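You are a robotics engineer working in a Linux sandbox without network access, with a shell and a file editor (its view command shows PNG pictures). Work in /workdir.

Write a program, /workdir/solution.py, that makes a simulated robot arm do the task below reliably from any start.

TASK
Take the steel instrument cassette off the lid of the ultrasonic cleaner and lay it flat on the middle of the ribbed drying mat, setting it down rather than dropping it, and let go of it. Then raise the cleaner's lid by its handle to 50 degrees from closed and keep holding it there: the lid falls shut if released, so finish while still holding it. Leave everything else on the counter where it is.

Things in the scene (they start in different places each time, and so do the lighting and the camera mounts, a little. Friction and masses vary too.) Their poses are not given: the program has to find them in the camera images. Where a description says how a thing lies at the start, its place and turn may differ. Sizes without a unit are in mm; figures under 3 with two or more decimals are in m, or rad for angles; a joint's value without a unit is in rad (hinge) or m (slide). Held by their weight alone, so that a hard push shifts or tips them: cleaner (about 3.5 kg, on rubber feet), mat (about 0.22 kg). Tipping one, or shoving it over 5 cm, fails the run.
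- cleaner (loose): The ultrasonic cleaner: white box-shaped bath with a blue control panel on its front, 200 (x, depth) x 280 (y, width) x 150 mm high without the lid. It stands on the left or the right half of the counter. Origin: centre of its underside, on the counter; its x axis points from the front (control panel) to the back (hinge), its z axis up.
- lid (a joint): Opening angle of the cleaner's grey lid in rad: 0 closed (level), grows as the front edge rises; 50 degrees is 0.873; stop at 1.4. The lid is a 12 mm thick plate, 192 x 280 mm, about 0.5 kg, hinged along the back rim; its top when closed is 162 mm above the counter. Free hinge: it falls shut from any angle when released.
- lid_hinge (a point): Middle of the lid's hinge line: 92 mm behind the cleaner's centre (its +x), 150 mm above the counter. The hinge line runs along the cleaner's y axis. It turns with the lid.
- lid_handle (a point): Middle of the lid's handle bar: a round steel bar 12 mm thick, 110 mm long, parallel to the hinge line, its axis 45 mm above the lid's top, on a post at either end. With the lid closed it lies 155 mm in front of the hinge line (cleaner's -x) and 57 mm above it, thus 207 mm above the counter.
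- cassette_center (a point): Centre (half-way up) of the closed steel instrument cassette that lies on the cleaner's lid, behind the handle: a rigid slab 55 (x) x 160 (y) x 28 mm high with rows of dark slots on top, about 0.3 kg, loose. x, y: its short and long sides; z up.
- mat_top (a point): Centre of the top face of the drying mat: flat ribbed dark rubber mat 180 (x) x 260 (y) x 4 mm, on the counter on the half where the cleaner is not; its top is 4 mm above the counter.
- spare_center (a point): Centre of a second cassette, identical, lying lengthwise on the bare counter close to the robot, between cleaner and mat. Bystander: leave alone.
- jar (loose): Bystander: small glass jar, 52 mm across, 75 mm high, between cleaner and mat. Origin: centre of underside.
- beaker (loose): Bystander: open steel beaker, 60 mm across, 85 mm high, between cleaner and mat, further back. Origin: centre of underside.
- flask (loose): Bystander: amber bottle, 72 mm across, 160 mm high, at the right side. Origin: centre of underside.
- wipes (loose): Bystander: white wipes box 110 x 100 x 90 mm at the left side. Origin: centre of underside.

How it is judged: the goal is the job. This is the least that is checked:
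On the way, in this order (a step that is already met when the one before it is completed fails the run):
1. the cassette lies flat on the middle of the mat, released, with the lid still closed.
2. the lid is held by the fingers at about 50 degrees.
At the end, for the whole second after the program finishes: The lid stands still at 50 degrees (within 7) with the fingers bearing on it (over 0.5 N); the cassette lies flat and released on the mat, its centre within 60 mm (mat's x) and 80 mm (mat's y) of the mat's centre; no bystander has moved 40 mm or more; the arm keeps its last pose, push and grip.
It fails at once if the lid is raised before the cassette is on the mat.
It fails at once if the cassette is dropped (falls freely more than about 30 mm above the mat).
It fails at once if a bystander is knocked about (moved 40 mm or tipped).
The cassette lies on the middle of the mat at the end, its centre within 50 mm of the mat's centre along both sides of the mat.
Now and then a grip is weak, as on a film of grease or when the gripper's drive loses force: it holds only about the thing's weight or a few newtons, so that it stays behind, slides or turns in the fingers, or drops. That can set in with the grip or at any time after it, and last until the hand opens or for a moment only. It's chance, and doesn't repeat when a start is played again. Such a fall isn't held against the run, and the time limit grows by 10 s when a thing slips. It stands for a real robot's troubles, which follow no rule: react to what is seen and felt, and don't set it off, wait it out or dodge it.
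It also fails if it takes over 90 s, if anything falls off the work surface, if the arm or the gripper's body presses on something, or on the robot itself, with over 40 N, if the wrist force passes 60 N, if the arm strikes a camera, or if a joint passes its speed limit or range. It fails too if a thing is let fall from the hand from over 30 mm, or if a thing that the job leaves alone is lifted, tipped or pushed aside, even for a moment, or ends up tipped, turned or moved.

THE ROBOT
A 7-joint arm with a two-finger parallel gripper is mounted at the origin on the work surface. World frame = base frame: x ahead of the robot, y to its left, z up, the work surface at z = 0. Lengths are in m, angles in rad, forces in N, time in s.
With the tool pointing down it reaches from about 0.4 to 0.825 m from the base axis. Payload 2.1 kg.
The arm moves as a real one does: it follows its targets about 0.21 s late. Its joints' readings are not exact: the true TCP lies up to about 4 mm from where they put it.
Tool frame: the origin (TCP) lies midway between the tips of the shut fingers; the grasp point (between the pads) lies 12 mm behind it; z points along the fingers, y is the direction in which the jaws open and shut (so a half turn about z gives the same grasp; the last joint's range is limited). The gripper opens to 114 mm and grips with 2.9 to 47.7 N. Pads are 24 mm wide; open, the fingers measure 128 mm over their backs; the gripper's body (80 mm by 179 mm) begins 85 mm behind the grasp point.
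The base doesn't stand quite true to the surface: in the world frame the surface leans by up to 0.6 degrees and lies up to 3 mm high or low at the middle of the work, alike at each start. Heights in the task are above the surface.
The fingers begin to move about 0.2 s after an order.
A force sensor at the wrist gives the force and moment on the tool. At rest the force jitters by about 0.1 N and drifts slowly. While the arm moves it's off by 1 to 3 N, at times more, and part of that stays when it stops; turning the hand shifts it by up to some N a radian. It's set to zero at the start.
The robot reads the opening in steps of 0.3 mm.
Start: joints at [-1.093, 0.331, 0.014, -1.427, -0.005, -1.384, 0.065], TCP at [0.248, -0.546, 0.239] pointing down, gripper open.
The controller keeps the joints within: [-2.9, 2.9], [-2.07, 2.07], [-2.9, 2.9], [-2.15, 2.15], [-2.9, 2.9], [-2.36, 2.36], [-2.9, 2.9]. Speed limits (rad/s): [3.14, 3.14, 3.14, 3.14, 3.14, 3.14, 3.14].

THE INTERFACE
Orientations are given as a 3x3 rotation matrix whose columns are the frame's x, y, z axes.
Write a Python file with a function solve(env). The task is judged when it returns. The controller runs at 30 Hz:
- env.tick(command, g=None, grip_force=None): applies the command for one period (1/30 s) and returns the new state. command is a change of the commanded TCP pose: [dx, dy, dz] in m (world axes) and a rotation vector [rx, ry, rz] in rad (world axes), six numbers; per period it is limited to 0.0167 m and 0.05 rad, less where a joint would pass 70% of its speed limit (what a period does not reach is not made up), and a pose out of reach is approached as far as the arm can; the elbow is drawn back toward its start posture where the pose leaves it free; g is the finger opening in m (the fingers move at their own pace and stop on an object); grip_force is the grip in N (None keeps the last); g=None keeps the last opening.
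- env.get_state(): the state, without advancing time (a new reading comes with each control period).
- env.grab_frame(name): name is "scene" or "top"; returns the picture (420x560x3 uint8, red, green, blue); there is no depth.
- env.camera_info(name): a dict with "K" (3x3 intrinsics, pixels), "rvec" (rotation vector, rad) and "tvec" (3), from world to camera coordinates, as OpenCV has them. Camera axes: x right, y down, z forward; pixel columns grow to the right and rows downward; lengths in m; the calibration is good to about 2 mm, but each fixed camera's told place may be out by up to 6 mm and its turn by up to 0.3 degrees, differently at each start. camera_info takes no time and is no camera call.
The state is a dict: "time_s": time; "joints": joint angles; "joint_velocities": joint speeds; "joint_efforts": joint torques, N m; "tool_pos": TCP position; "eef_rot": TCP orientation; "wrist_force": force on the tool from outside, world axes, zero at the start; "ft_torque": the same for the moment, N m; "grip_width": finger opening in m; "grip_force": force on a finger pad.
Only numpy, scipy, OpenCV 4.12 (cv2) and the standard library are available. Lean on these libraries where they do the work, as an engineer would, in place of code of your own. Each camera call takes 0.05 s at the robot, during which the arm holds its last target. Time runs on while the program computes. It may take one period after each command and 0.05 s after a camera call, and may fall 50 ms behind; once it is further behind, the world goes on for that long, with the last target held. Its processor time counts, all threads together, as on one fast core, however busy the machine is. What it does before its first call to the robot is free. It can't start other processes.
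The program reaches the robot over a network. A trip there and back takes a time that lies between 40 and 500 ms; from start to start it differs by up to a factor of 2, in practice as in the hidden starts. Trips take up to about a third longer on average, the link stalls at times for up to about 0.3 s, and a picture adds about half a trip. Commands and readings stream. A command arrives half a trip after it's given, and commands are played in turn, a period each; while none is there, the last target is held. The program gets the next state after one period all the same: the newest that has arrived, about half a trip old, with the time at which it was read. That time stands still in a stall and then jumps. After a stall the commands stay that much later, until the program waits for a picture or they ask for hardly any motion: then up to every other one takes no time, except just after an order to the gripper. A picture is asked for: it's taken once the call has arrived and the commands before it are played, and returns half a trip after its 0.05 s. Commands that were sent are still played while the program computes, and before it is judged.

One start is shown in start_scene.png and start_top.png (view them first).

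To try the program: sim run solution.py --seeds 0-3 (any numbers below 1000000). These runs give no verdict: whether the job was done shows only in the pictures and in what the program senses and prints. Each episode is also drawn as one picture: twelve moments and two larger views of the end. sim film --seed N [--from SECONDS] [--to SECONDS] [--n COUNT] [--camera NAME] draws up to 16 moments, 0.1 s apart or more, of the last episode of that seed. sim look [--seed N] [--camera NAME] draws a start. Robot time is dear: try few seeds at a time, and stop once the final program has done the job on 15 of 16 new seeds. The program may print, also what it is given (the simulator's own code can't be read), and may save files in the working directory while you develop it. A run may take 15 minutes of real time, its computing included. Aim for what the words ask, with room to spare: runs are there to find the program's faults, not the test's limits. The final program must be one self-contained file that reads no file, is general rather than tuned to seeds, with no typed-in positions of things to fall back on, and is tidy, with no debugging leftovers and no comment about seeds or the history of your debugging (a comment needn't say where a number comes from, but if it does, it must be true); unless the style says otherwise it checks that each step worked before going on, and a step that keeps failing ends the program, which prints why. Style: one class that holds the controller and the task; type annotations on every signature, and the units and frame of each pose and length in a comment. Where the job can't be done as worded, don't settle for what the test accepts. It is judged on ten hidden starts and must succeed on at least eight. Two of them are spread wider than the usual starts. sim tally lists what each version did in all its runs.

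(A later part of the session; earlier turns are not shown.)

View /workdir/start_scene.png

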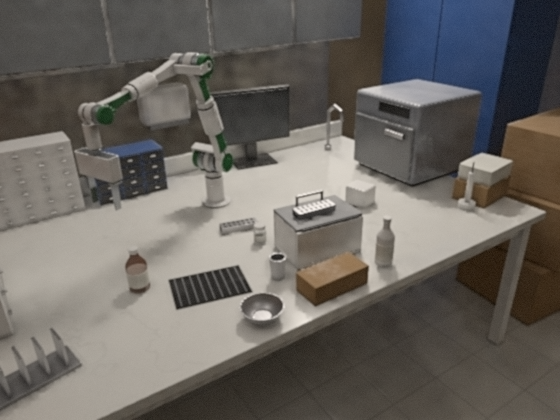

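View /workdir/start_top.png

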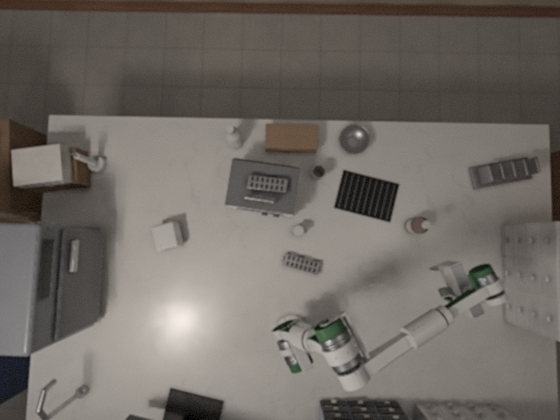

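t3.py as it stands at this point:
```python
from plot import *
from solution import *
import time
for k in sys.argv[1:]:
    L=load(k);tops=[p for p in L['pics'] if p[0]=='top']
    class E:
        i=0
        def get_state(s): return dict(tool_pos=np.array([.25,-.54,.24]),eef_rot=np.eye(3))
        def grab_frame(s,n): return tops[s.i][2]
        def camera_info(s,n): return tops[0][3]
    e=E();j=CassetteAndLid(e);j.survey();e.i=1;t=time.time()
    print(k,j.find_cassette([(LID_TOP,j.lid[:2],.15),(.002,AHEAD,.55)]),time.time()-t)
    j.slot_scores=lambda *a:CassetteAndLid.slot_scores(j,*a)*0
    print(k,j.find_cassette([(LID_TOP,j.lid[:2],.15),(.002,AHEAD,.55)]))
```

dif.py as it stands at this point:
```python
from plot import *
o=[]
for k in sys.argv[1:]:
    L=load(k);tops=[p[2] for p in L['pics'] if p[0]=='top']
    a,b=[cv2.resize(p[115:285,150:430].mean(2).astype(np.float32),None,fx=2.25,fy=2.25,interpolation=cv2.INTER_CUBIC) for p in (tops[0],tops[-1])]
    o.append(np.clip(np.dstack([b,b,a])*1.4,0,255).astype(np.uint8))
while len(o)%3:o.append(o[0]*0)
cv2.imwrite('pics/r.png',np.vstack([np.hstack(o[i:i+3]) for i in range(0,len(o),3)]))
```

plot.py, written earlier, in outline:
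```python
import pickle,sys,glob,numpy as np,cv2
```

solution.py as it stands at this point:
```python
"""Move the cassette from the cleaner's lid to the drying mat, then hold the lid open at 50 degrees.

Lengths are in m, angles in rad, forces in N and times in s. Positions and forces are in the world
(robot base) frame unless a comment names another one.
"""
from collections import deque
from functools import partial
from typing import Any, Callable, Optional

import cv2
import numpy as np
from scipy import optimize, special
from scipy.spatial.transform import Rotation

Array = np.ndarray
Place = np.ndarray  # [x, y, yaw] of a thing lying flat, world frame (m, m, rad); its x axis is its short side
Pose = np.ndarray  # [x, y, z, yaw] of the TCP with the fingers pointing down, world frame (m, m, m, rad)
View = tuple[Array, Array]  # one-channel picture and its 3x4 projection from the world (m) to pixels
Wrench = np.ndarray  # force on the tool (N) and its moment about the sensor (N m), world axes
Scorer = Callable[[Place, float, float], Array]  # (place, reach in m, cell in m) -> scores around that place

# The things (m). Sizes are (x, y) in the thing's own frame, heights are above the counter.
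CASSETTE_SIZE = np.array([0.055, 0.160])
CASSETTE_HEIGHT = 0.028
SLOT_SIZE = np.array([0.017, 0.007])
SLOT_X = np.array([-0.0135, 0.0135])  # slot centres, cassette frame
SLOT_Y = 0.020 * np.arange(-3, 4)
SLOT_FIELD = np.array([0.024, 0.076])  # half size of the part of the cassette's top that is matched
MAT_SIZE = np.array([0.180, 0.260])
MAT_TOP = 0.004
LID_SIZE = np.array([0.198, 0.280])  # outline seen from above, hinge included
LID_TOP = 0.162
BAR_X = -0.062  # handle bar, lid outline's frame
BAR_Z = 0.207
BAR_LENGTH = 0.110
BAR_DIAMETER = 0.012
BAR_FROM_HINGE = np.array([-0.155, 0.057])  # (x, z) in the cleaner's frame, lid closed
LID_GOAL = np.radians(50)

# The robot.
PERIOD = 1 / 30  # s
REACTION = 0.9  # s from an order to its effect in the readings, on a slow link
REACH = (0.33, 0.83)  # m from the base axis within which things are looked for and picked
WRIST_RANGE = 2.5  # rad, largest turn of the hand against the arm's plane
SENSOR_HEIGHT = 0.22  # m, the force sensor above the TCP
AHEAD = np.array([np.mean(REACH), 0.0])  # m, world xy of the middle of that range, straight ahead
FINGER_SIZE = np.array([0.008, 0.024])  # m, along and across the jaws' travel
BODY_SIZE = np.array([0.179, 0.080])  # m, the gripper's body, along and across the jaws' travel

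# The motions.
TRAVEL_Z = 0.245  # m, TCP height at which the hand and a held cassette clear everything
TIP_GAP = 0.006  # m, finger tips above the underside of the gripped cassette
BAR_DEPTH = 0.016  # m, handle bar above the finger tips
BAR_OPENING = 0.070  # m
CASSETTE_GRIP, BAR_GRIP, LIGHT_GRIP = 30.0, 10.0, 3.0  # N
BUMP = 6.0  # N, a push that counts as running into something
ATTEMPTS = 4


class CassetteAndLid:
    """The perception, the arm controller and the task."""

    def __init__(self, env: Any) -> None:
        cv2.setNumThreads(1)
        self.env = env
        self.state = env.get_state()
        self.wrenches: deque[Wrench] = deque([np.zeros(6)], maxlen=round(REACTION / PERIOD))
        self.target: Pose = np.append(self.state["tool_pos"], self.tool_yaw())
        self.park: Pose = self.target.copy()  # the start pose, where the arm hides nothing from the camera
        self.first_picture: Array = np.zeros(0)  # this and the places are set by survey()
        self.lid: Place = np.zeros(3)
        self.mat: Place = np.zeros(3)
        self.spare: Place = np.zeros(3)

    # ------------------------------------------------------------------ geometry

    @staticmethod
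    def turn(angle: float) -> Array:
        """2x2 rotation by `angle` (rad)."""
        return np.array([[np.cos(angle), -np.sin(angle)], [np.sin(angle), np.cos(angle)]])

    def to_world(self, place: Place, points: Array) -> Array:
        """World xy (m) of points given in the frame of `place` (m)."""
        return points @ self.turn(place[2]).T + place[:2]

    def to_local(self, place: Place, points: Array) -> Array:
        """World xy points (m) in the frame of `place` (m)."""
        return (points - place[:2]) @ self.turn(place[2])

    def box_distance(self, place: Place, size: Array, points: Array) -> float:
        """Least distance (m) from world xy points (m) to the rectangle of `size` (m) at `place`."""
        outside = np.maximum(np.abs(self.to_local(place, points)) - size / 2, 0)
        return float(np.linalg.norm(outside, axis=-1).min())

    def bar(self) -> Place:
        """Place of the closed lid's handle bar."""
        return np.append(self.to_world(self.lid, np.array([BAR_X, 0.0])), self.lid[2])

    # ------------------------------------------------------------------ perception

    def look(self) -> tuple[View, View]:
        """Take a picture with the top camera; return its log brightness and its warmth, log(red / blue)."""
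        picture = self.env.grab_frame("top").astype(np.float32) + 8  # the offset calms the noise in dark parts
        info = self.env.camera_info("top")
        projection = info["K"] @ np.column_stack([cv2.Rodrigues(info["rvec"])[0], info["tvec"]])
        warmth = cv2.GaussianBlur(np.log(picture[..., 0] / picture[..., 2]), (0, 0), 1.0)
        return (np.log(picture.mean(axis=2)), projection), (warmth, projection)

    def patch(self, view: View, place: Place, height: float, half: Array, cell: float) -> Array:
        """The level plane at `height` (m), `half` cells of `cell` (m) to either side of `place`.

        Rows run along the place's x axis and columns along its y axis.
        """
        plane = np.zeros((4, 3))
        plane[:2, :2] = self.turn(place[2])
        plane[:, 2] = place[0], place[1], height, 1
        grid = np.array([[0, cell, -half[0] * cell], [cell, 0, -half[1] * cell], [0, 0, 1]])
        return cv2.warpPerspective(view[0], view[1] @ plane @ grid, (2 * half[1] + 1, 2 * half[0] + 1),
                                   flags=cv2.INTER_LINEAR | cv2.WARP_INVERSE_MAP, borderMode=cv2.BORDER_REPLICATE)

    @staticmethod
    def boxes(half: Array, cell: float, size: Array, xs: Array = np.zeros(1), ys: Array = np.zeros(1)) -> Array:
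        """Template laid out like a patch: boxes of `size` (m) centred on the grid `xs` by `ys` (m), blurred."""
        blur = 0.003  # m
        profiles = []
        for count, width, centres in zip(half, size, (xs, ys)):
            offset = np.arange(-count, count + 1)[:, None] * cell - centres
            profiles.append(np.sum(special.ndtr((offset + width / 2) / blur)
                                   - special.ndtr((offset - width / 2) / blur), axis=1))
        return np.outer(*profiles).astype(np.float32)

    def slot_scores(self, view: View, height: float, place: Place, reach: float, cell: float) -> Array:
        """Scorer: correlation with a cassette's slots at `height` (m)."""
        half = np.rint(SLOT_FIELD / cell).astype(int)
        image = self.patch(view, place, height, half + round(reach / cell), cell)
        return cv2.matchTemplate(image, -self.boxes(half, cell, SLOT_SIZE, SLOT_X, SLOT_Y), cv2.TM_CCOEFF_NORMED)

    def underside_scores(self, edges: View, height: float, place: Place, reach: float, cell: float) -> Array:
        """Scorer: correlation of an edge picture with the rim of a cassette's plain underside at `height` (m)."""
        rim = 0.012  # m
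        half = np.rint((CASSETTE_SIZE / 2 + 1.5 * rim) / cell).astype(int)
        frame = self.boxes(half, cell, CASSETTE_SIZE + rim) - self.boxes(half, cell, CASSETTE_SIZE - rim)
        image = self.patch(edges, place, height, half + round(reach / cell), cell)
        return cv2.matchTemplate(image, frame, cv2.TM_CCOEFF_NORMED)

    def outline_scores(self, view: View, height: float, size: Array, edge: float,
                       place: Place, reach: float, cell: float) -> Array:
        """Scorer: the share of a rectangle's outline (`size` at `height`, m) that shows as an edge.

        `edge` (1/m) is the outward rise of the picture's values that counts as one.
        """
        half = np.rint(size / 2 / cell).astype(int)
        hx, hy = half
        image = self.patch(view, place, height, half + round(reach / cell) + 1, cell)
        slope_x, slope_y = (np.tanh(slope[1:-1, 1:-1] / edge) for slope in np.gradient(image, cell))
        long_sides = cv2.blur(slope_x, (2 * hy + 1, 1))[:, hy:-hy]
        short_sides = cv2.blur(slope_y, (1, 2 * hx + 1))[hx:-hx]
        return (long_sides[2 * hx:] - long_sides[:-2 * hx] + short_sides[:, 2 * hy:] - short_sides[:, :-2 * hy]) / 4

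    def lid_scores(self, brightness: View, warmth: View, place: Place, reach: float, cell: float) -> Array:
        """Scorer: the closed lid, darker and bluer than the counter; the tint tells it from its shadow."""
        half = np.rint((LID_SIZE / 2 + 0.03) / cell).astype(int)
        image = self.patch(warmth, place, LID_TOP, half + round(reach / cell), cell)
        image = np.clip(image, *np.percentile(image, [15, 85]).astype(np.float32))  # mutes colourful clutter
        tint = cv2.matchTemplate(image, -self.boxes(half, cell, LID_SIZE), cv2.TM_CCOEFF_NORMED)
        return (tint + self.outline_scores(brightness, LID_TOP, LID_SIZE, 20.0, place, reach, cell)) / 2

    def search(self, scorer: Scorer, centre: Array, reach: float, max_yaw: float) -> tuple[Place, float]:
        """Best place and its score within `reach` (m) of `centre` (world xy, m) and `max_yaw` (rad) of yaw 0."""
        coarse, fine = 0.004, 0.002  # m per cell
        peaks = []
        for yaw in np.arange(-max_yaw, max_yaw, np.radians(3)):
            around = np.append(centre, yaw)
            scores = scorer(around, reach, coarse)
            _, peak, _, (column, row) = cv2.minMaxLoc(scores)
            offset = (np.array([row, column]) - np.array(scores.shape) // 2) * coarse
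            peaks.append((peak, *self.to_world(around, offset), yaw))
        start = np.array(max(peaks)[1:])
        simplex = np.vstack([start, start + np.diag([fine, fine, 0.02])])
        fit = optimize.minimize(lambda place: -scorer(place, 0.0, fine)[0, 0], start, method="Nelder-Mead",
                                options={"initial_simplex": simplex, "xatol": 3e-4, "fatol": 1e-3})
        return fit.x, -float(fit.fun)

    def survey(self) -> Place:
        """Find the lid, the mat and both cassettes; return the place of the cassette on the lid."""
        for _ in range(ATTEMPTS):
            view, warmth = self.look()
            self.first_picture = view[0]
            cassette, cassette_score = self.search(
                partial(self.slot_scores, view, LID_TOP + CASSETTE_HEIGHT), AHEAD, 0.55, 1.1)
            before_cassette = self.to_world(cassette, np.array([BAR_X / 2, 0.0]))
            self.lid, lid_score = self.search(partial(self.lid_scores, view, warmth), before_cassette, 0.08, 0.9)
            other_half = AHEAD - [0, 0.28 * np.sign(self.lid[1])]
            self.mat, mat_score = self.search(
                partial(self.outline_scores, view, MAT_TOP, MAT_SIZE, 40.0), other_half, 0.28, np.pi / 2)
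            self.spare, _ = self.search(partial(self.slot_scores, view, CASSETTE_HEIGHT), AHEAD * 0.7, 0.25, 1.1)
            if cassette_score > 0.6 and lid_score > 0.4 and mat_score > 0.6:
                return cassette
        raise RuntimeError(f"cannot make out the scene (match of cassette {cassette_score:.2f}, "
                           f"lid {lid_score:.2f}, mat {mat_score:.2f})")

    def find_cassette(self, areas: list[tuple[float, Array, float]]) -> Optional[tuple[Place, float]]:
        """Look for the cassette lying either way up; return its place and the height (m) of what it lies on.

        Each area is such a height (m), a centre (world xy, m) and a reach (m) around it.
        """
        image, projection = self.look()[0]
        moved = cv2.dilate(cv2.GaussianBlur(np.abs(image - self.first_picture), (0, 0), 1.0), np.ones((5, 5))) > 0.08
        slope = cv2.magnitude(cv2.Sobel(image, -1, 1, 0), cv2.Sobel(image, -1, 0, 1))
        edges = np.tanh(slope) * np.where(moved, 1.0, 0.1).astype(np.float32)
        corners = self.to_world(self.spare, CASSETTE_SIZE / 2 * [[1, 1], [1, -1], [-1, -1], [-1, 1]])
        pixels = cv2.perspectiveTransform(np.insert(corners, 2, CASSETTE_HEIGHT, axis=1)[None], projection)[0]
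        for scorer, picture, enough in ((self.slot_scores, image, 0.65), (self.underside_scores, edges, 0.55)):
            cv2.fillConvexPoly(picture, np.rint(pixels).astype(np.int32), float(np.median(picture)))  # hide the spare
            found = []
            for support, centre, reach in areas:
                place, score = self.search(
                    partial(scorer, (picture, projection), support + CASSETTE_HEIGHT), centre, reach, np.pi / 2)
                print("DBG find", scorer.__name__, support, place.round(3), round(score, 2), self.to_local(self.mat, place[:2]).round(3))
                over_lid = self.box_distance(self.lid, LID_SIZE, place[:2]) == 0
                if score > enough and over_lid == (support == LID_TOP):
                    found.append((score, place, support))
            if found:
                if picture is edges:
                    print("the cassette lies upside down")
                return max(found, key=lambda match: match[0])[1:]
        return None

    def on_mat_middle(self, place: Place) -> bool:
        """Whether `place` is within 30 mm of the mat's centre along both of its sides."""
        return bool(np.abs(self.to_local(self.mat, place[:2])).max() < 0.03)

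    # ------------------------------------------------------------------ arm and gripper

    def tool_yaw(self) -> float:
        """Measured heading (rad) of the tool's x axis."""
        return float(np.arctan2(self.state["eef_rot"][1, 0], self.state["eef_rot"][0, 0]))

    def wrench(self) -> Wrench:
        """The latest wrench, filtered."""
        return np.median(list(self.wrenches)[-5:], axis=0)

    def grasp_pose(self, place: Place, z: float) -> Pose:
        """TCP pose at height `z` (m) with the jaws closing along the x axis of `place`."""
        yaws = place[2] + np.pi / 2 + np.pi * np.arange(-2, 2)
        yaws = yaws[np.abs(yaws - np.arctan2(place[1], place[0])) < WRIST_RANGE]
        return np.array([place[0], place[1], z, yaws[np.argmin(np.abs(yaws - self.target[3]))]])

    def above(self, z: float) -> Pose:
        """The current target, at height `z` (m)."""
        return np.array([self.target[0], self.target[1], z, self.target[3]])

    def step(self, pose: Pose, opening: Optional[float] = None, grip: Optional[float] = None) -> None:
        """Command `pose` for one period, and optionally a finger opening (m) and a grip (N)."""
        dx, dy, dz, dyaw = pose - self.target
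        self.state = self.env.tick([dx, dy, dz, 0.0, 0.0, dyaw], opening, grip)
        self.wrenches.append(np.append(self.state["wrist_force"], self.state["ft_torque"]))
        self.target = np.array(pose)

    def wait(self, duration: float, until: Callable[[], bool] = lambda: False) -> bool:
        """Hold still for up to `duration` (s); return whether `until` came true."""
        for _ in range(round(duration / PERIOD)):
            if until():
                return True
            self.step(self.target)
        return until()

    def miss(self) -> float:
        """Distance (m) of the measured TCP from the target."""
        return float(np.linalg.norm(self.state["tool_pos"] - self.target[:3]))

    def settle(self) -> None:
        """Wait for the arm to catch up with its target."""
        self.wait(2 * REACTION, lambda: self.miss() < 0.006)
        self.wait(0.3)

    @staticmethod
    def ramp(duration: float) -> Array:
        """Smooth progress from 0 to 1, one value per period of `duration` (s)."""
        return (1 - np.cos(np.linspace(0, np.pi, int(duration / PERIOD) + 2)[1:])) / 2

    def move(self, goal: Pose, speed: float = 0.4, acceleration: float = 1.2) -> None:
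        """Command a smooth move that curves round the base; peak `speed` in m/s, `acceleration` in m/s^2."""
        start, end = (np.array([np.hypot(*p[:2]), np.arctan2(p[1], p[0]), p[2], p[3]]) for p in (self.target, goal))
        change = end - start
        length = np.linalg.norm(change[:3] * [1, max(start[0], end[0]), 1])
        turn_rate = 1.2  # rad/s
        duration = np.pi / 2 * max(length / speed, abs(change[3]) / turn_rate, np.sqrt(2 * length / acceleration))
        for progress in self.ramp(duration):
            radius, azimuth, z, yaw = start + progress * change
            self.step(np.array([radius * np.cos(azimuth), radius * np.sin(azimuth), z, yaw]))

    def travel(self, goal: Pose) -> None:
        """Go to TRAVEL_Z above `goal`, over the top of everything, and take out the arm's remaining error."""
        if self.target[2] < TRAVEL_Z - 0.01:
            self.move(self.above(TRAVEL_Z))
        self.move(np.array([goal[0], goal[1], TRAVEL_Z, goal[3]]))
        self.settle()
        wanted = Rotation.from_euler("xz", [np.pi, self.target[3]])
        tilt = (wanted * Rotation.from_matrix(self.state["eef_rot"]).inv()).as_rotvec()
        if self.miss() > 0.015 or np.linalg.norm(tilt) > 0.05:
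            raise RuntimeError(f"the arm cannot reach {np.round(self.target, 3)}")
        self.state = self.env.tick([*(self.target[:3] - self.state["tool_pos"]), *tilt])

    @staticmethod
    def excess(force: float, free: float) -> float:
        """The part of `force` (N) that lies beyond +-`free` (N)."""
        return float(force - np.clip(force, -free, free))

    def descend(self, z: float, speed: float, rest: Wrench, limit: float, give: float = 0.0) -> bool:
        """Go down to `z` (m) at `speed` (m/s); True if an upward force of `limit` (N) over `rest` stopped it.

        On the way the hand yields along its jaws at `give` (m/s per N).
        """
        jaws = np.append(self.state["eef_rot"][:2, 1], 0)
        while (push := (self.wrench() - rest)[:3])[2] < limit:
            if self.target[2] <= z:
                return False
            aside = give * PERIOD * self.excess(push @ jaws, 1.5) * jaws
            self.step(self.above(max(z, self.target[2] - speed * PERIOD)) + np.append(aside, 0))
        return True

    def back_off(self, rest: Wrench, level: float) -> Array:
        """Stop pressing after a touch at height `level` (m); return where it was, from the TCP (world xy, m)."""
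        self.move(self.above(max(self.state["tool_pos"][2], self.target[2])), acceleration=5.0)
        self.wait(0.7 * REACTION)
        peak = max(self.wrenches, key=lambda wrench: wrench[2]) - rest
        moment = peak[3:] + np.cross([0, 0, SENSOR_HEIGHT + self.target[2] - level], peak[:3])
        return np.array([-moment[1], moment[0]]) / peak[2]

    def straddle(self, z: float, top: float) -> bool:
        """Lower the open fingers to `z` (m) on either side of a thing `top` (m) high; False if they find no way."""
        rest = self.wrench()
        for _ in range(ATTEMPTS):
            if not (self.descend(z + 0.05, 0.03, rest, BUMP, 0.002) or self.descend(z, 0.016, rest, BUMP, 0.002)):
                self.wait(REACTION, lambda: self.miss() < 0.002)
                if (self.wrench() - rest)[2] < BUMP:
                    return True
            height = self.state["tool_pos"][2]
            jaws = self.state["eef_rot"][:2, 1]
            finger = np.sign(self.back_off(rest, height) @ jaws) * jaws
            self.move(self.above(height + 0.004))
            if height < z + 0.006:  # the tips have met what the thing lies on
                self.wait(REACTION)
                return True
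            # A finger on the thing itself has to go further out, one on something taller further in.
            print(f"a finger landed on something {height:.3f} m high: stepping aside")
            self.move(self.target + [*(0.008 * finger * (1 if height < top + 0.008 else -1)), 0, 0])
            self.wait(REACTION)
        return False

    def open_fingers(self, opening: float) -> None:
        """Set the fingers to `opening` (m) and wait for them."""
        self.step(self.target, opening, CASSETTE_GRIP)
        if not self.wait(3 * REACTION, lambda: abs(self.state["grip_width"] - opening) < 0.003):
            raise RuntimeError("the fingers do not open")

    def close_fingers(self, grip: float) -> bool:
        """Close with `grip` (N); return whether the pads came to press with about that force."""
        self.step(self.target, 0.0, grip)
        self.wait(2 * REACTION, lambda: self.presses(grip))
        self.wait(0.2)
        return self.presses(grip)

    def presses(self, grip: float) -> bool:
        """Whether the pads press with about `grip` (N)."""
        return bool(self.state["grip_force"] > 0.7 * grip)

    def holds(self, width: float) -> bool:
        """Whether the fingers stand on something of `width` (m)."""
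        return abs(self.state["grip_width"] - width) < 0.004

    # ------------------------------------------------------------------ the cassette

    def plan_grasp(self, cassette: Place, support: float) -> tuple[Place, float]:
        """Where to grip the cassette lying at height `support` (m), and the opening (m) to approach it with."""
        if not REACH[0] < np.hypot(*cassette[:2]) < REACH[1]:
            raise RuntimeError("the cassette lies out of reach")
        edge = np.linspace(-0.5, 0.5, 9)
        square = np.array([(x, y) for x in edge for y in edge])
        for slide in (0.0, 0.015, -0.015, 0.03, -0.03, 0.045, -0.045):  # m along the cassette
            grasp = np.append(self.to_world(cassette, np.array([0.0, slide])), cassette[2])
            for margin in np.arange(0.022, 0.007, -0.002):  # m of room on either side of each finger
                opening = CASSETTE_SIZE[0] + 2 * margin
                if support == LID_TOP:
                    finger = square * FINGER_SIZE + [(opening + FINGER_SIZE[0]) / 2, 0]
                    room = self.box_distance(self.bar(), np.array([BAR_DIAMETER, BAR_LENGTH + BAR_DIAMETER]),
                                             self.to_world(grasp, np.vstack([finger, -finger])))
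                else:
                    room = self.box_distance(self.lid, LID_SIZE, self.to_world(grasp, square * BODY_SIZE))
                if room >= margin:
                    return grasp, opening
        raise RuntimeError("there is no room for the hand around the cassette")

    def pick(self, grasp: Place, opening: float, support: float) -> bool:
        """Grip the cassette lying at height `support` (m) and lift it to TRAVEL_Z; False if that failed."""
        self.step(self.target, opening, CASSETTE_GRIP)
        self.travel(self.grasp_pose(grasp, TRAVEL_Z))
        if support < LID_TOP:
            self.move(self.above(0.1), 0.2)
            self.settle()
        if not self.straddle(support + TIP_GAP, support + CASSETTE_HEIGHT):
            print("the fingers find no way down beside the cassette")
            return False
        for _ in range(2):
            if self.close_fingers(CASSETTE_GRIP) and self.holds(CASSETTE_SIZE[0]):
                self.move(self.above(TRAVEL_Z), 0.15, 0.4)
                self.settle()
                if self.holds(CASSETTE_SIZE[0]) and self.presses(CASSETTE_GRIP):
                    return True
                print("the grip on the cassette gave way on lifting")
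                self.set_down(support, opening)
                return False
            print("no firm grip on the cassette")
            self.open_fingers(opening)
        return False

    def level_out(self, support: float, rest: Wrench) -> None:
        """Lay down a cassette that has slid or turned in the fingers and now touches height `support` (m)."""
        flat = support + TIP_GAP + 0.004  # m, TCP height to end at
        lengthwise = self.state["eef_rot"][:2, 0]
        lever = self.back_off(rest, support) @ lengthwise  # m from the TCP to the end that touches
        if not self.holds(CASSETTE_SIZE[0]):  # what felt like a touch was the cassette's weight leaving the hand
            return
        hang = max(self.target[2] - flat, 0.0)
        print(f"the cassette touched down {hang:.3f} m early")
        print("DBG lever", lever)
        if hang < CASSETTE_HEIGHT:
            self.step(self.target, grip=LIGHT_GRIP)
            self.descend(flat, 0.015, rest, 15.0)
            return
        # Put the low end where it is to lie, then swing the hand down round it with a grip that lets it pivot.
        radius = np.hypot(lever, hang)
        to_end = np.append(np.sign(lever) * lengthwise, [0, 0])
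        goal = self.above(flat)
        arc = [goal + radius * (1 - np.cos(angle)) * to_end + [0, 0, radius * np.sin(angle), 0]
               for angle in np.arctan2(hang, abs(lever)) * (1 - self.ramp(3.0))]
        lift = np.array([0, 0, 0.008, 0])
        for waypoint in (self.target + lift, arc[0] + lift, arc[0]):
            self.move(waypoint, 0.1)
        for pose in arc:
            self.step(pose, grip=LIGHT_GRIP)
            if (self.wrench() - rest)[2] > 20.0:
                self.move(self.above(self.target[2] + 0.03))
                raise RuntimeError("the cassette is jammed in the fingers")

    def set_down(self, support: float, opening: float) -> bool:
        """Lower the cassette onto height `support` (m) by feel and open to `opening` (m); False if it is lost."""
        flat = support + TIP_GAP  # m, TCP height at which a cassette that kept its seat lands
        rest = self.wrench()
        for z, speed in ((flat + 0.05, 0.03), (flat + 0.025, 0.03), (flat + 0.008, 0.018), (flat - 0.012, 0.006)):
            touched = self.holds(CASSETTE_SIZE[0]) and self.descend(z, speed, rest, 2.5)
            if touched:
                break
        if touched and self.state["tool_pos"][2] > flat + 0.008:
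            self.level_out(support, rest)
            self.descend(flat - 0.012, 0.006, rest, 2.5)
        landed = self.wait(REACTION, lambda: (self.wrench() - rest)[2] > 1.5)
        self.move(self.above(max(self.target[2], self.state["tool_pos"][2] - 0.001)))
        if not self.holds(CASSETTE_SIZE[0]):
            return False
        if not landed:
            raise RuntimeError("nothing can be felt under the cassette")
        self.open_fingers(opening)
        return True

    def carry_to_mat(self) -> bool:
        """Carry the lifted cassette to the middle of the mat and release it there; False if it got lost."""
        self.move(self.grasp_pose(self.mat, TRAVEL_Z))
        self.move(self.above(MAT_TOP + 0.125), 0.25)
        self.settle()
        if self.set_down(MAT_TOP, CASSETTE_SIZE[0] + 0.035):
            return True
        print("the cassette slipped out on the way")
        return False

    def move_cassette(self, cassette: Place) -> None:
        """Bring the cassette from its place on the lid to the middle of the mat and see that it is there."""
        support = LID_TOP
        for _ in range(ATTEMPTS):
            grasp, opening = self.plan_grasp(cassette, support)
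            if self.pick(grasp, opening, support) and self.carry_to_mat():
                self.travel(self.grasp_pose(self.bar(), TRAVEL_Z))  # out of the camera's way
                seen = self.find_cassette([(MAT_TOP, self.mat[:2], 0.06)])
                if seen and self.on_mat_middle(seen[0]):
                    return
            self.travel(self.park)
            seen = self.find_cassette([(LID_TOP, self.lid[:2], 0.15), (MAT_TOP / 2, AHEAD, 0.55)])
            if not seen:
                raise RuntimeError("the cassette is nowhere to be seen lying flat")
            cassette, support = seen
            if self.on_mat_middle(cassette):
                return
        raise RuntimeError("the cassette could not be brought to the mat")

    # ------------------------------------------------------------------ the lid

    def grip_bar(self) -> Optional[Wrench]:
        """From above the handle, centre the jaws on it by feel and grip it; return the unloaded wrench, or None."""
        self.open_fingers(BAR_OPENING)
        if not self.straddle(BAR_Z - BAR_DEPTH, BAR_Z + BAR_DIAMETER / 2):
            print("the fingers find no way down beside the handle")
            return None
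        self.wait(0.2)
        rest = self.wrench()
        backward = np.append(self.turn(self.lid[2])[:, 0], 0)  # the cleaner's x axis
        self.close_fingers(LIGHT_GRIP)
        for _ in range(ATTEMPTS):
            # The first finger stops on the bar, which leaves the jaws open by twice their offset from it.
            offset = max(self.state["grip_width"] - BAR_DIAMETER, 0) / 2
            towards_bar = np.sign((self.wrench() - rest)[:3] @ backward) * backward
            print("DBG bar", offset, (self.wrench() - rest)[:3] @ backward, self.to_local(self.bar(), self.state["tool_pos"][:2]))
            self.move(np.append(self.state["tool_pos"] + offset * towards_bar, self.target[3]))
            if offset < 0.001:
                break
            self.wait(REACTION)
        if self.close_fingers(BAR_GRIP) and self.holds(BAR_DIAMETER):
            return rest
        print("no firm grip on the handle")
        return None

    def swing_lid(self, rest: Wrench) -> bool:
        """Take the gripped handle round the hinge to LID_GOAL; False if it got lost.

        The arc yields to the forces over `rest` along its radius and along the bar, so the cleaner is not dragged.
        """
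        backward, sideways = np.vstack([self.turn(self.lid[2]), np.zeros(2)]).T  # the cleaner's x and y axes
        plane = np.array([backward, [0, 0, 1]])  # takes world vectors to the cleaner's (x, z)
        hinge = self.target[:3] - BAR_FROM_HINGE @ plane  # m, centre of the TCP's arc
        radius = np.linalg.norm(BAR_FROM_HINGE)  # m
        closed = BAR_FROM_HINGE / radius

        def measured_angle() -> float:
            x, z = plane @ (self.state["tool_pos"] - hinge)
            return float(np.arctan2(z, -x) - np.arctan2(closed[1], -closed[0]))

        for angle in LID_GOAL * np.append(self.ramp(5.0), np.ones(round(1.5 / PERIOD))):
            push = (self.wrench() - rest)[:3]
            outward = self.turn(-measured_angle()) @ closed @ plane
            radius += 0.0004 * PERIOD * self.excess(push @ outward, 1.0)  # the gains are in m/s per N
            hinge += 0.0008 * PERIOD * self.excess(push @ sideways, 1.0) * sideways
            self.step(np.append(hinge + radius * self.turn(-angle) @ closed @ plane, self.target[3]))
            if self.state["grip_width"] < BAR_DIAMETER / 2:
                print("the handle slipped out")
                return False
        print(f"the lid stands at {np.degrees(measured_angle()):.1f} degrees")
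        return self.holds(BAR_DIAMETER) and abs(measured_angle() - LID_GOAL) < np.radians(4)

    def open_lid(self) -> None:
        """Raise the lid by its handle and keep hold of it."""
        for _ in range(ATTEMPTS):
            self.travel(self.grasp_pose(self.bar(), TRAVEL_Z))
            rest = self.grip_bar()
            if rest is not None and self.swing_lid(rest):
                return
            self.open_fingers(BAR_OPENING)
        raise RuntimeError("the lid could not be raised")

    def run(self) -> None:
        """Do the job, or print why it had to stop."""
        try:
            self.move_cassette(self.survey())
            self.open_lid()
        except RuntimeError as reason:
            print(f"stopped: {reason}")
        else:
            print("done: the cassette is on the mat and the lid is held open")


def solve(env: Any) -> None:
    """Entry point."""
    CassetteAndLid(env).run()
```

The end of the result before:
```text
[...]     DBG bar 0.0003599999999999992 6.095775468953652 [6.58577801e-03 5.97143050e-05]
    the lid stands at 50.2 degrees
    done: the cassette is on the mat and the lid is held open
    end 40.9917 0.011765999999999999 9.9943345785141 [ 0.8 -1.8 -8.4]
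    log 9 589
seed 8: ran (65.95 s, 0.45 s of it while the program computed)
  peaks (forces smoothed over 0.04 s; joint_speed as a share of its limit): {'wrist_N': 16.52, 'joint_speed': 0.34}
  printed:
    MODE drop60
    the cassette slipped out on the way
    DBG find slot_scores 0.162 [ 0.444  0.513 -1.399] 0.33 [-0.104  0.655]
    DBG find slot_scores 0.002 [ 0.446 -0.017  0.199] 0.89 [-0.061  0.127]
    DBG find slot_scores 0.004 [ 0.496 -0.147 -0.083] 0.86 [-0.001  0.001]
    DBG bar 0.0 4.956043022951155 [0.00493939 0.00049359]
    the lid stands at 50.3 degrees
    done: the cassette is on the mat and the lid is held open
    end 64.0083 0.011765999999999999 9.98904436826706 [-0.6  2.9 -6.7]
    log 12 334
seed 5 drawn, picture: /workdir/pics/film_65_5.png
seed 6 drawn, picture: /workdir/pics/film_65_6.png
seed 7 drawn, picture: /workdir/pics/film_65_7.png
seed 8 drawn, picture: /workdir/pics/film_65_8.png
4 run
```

```bash
cd /workdir; python3 - <<'E'
s=open('solution.py').read()
i=s.index("        moved = cv2.dilate");j=s.index("        corners = self.to_world(self.spare")
s=s[:i]+'''        slopes = [cv2.magnitude(*(cv2.Sobel(picture, -1, dx, 1 - dx) for dx in (0, 1)))
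                  for picture in (image, image - self.first_picture)]
        edges = np.tanh(2 * np.minimum(*slopes))  # those that were not there at the start
'''+s[j:]
open('solution.py','w').write(s)
E
python3 t3.py 5_589 4_122 12_334 11_970| grep -v lambda; python3 plot.py 9_589 13 42; python3 dif.py 9_589 10_365 11_970 12_334
```

View /workdir/pics/plot.png

View /workdir/pics/r.png

```text
DBG find slot_scores 0.162 [ 0.425  0.28  -0.234] 0.35 [-0.086  0.563]
DBG find slot_scores 0.002 [ 0.517 -0.248 -1.518] 0.48 [-0.018  0.032]
DBG find underside_scores 0.162 [0.635 0.131 0.224] 0.41 [0.117 0.405]
DBG find underside_scores 0.002 [ 0.042 -0.154  0.445] 0.49 [-0.489  0.147]
5_589 None 0.7810494899749756
DBG find underside_scores 0.162 [0.635 0.131 0.224] 0.41 [0.117 0.405]
DBG find underside_scores 0.002 [ 0.042 -0.154  0.445] 0.49 [-0.489  0.147]
5_589 None
DBG find slot_scores 0.162 [ 0.555  0.297 -0.074] 0.96 [-0.045  0.507]
DBG find slot_scores 0.002 [ 0.471 -0.255  1.377] 0.51 [-0.018 -0.051]
4_122 (array([ 0.55477076,  0.29671002, -0.07373051]), 0.162) 0.4098625183105469
DBG find underside_scores 0.162 [ 0.554  0.29  -0.09 ] 0.28 [-0.044  0.5  ]
DBG find underside_scores 0.002 [ 0.04  -0.133  0.39 ] 0.47 [-0.465 -0.016]
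4_122 None
DBG find slot_scores 0.162 [ 0.444  0.513 -1.399] 0.33 [-0.104  0.655]
DBG find slot_scores 0.002 [ 0.446 -0.017  0.199] 0.89 [-0.061  0.127]
12_334 (array([ 0.44638834, -0.0169468 ,  0.1986693 ]), 0.002) 0.394869327545166
DBG find underside_scores 0.162 [0.49  0.454 0.167] 0.44 [-0.054  0.6  ]
DBG find underside_scores 0.002 [0.524 0.371 0.17 ] 0.47 [-0.013  0.52 ]
12_334 None
DBG find slot_scores 0.162 [ 0.586  0.238 -0.089] 0.31 [-0.024  0.383]
DBG find slot_scores 0.002 [ 0.572 -0.14  -0.093] 0.9 [-0.001  0.005]
11_970 (array([ 0.5722852 , -0.14041443, -0.0925876 ]), 0.002) 0.38529491424560547
DBG find underside_scores 0.162 [0.457 0.388 1.536] 0.43 [-0.167  0.519]
DBG find underside_scores 0.002 [ 0.571 -0.14  -0.094] 0.57 [-0.002  0.005]
the cassette lies upside down
11_970 (array([ 0.57143851, -0.14018699, -0.09350743]), 0.002)
```

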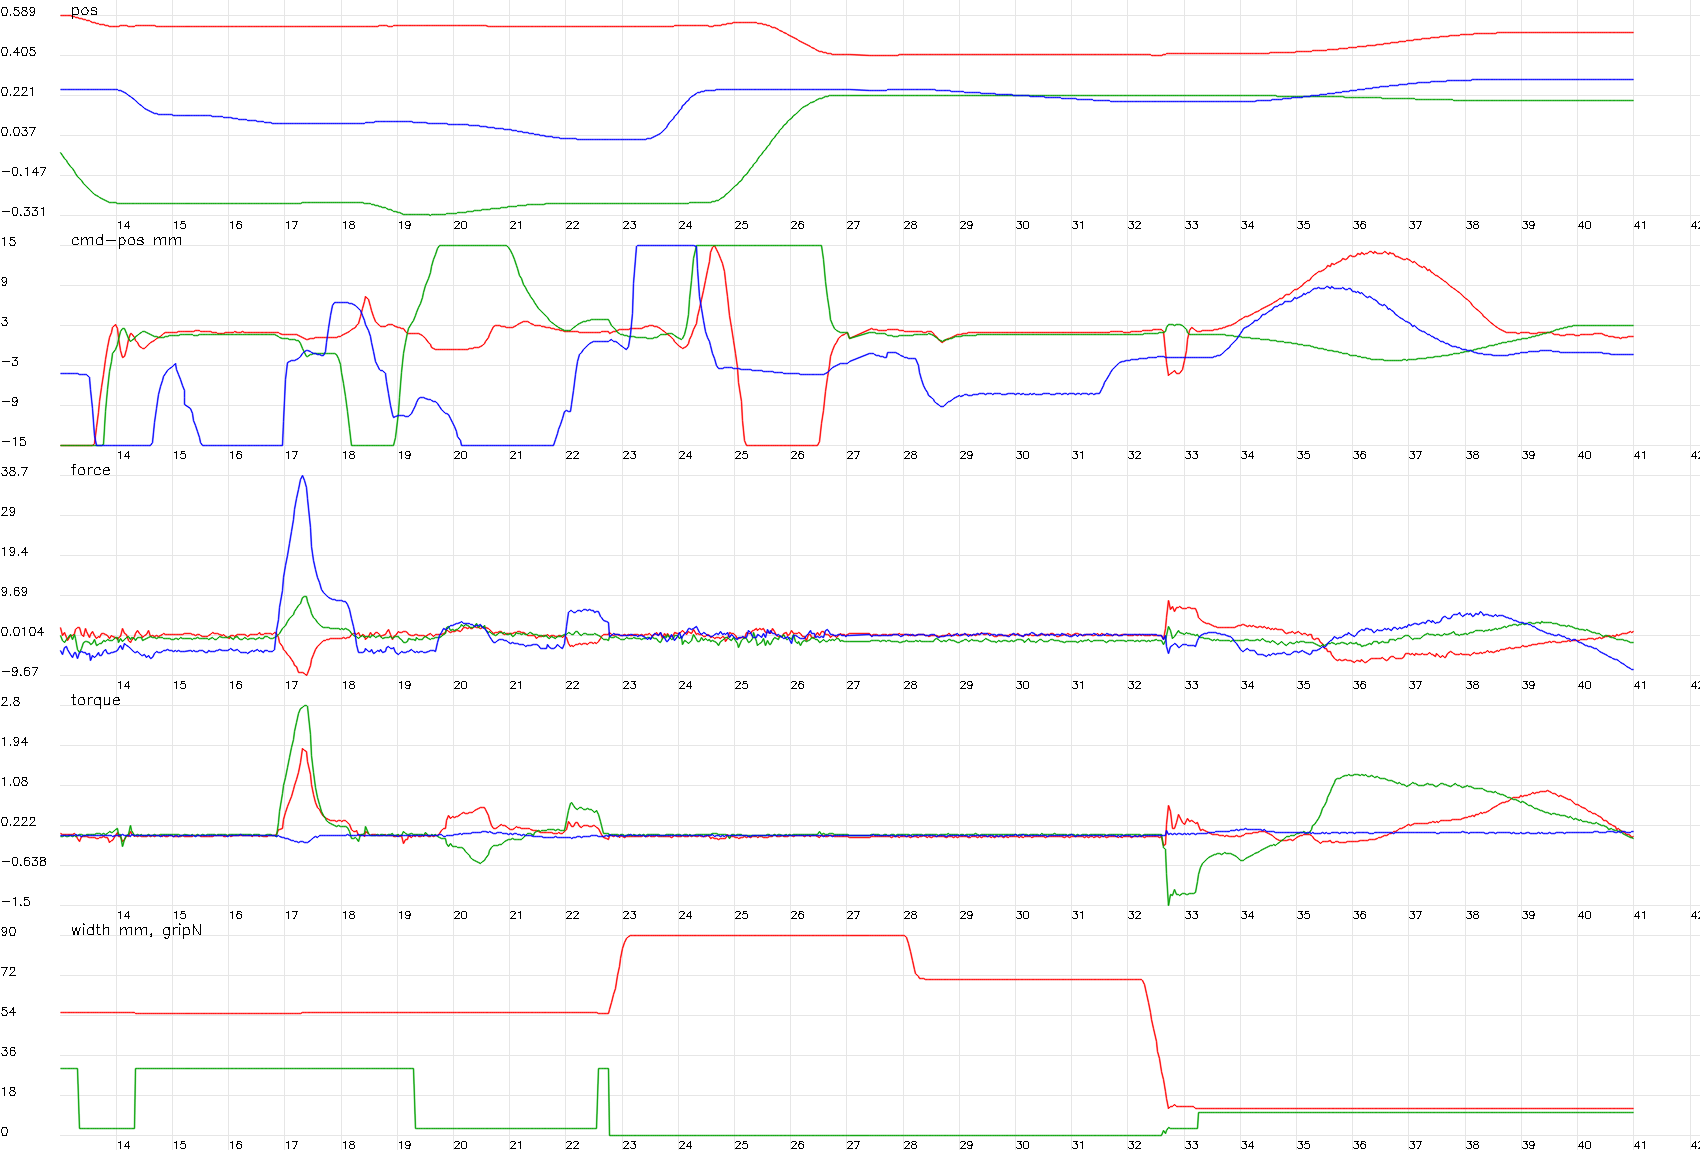

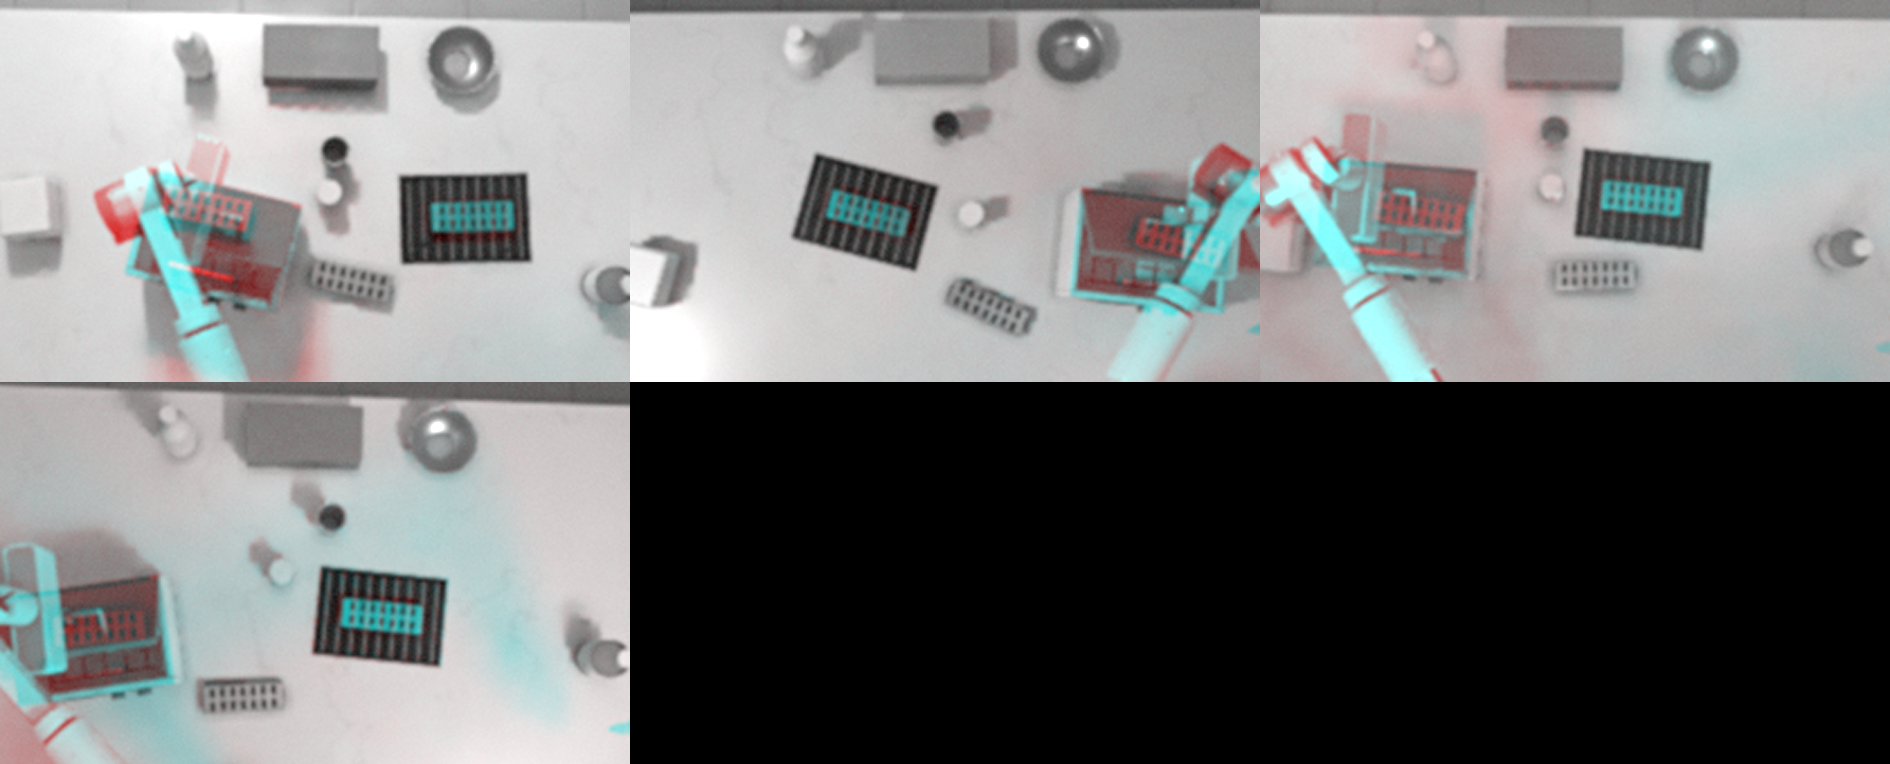

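```bash
cd /workdir; cat > t4.py <<'E'
from plot import *
L=load('5_589');tops=[np.log(p[2].astype(np.float32).mean(2)+8) for p in L['pics'] if p[0]=='top']
a,b=tops[:2]
sl=[cv2.magnitude(*(cv2.Sobel(p,-1,dx,1-dx) for dx in (0,1))) for p in (b,b-a)]
ims=[(b-4)*200,128+(b-a)*400,np.tanh(2*np.minimum(*sl))*255]
cv2.imwrite('pics/r.png',np.hstack([cv2.resize(np.clip(i[120:280,180:380],0,255).astype(np.uint8),None,fx=3,fy=3,interpolation=cv2.INTER_NEAREST) for i in ims]))
E
python3 t4.py
```

View /workdir/pics/r.png

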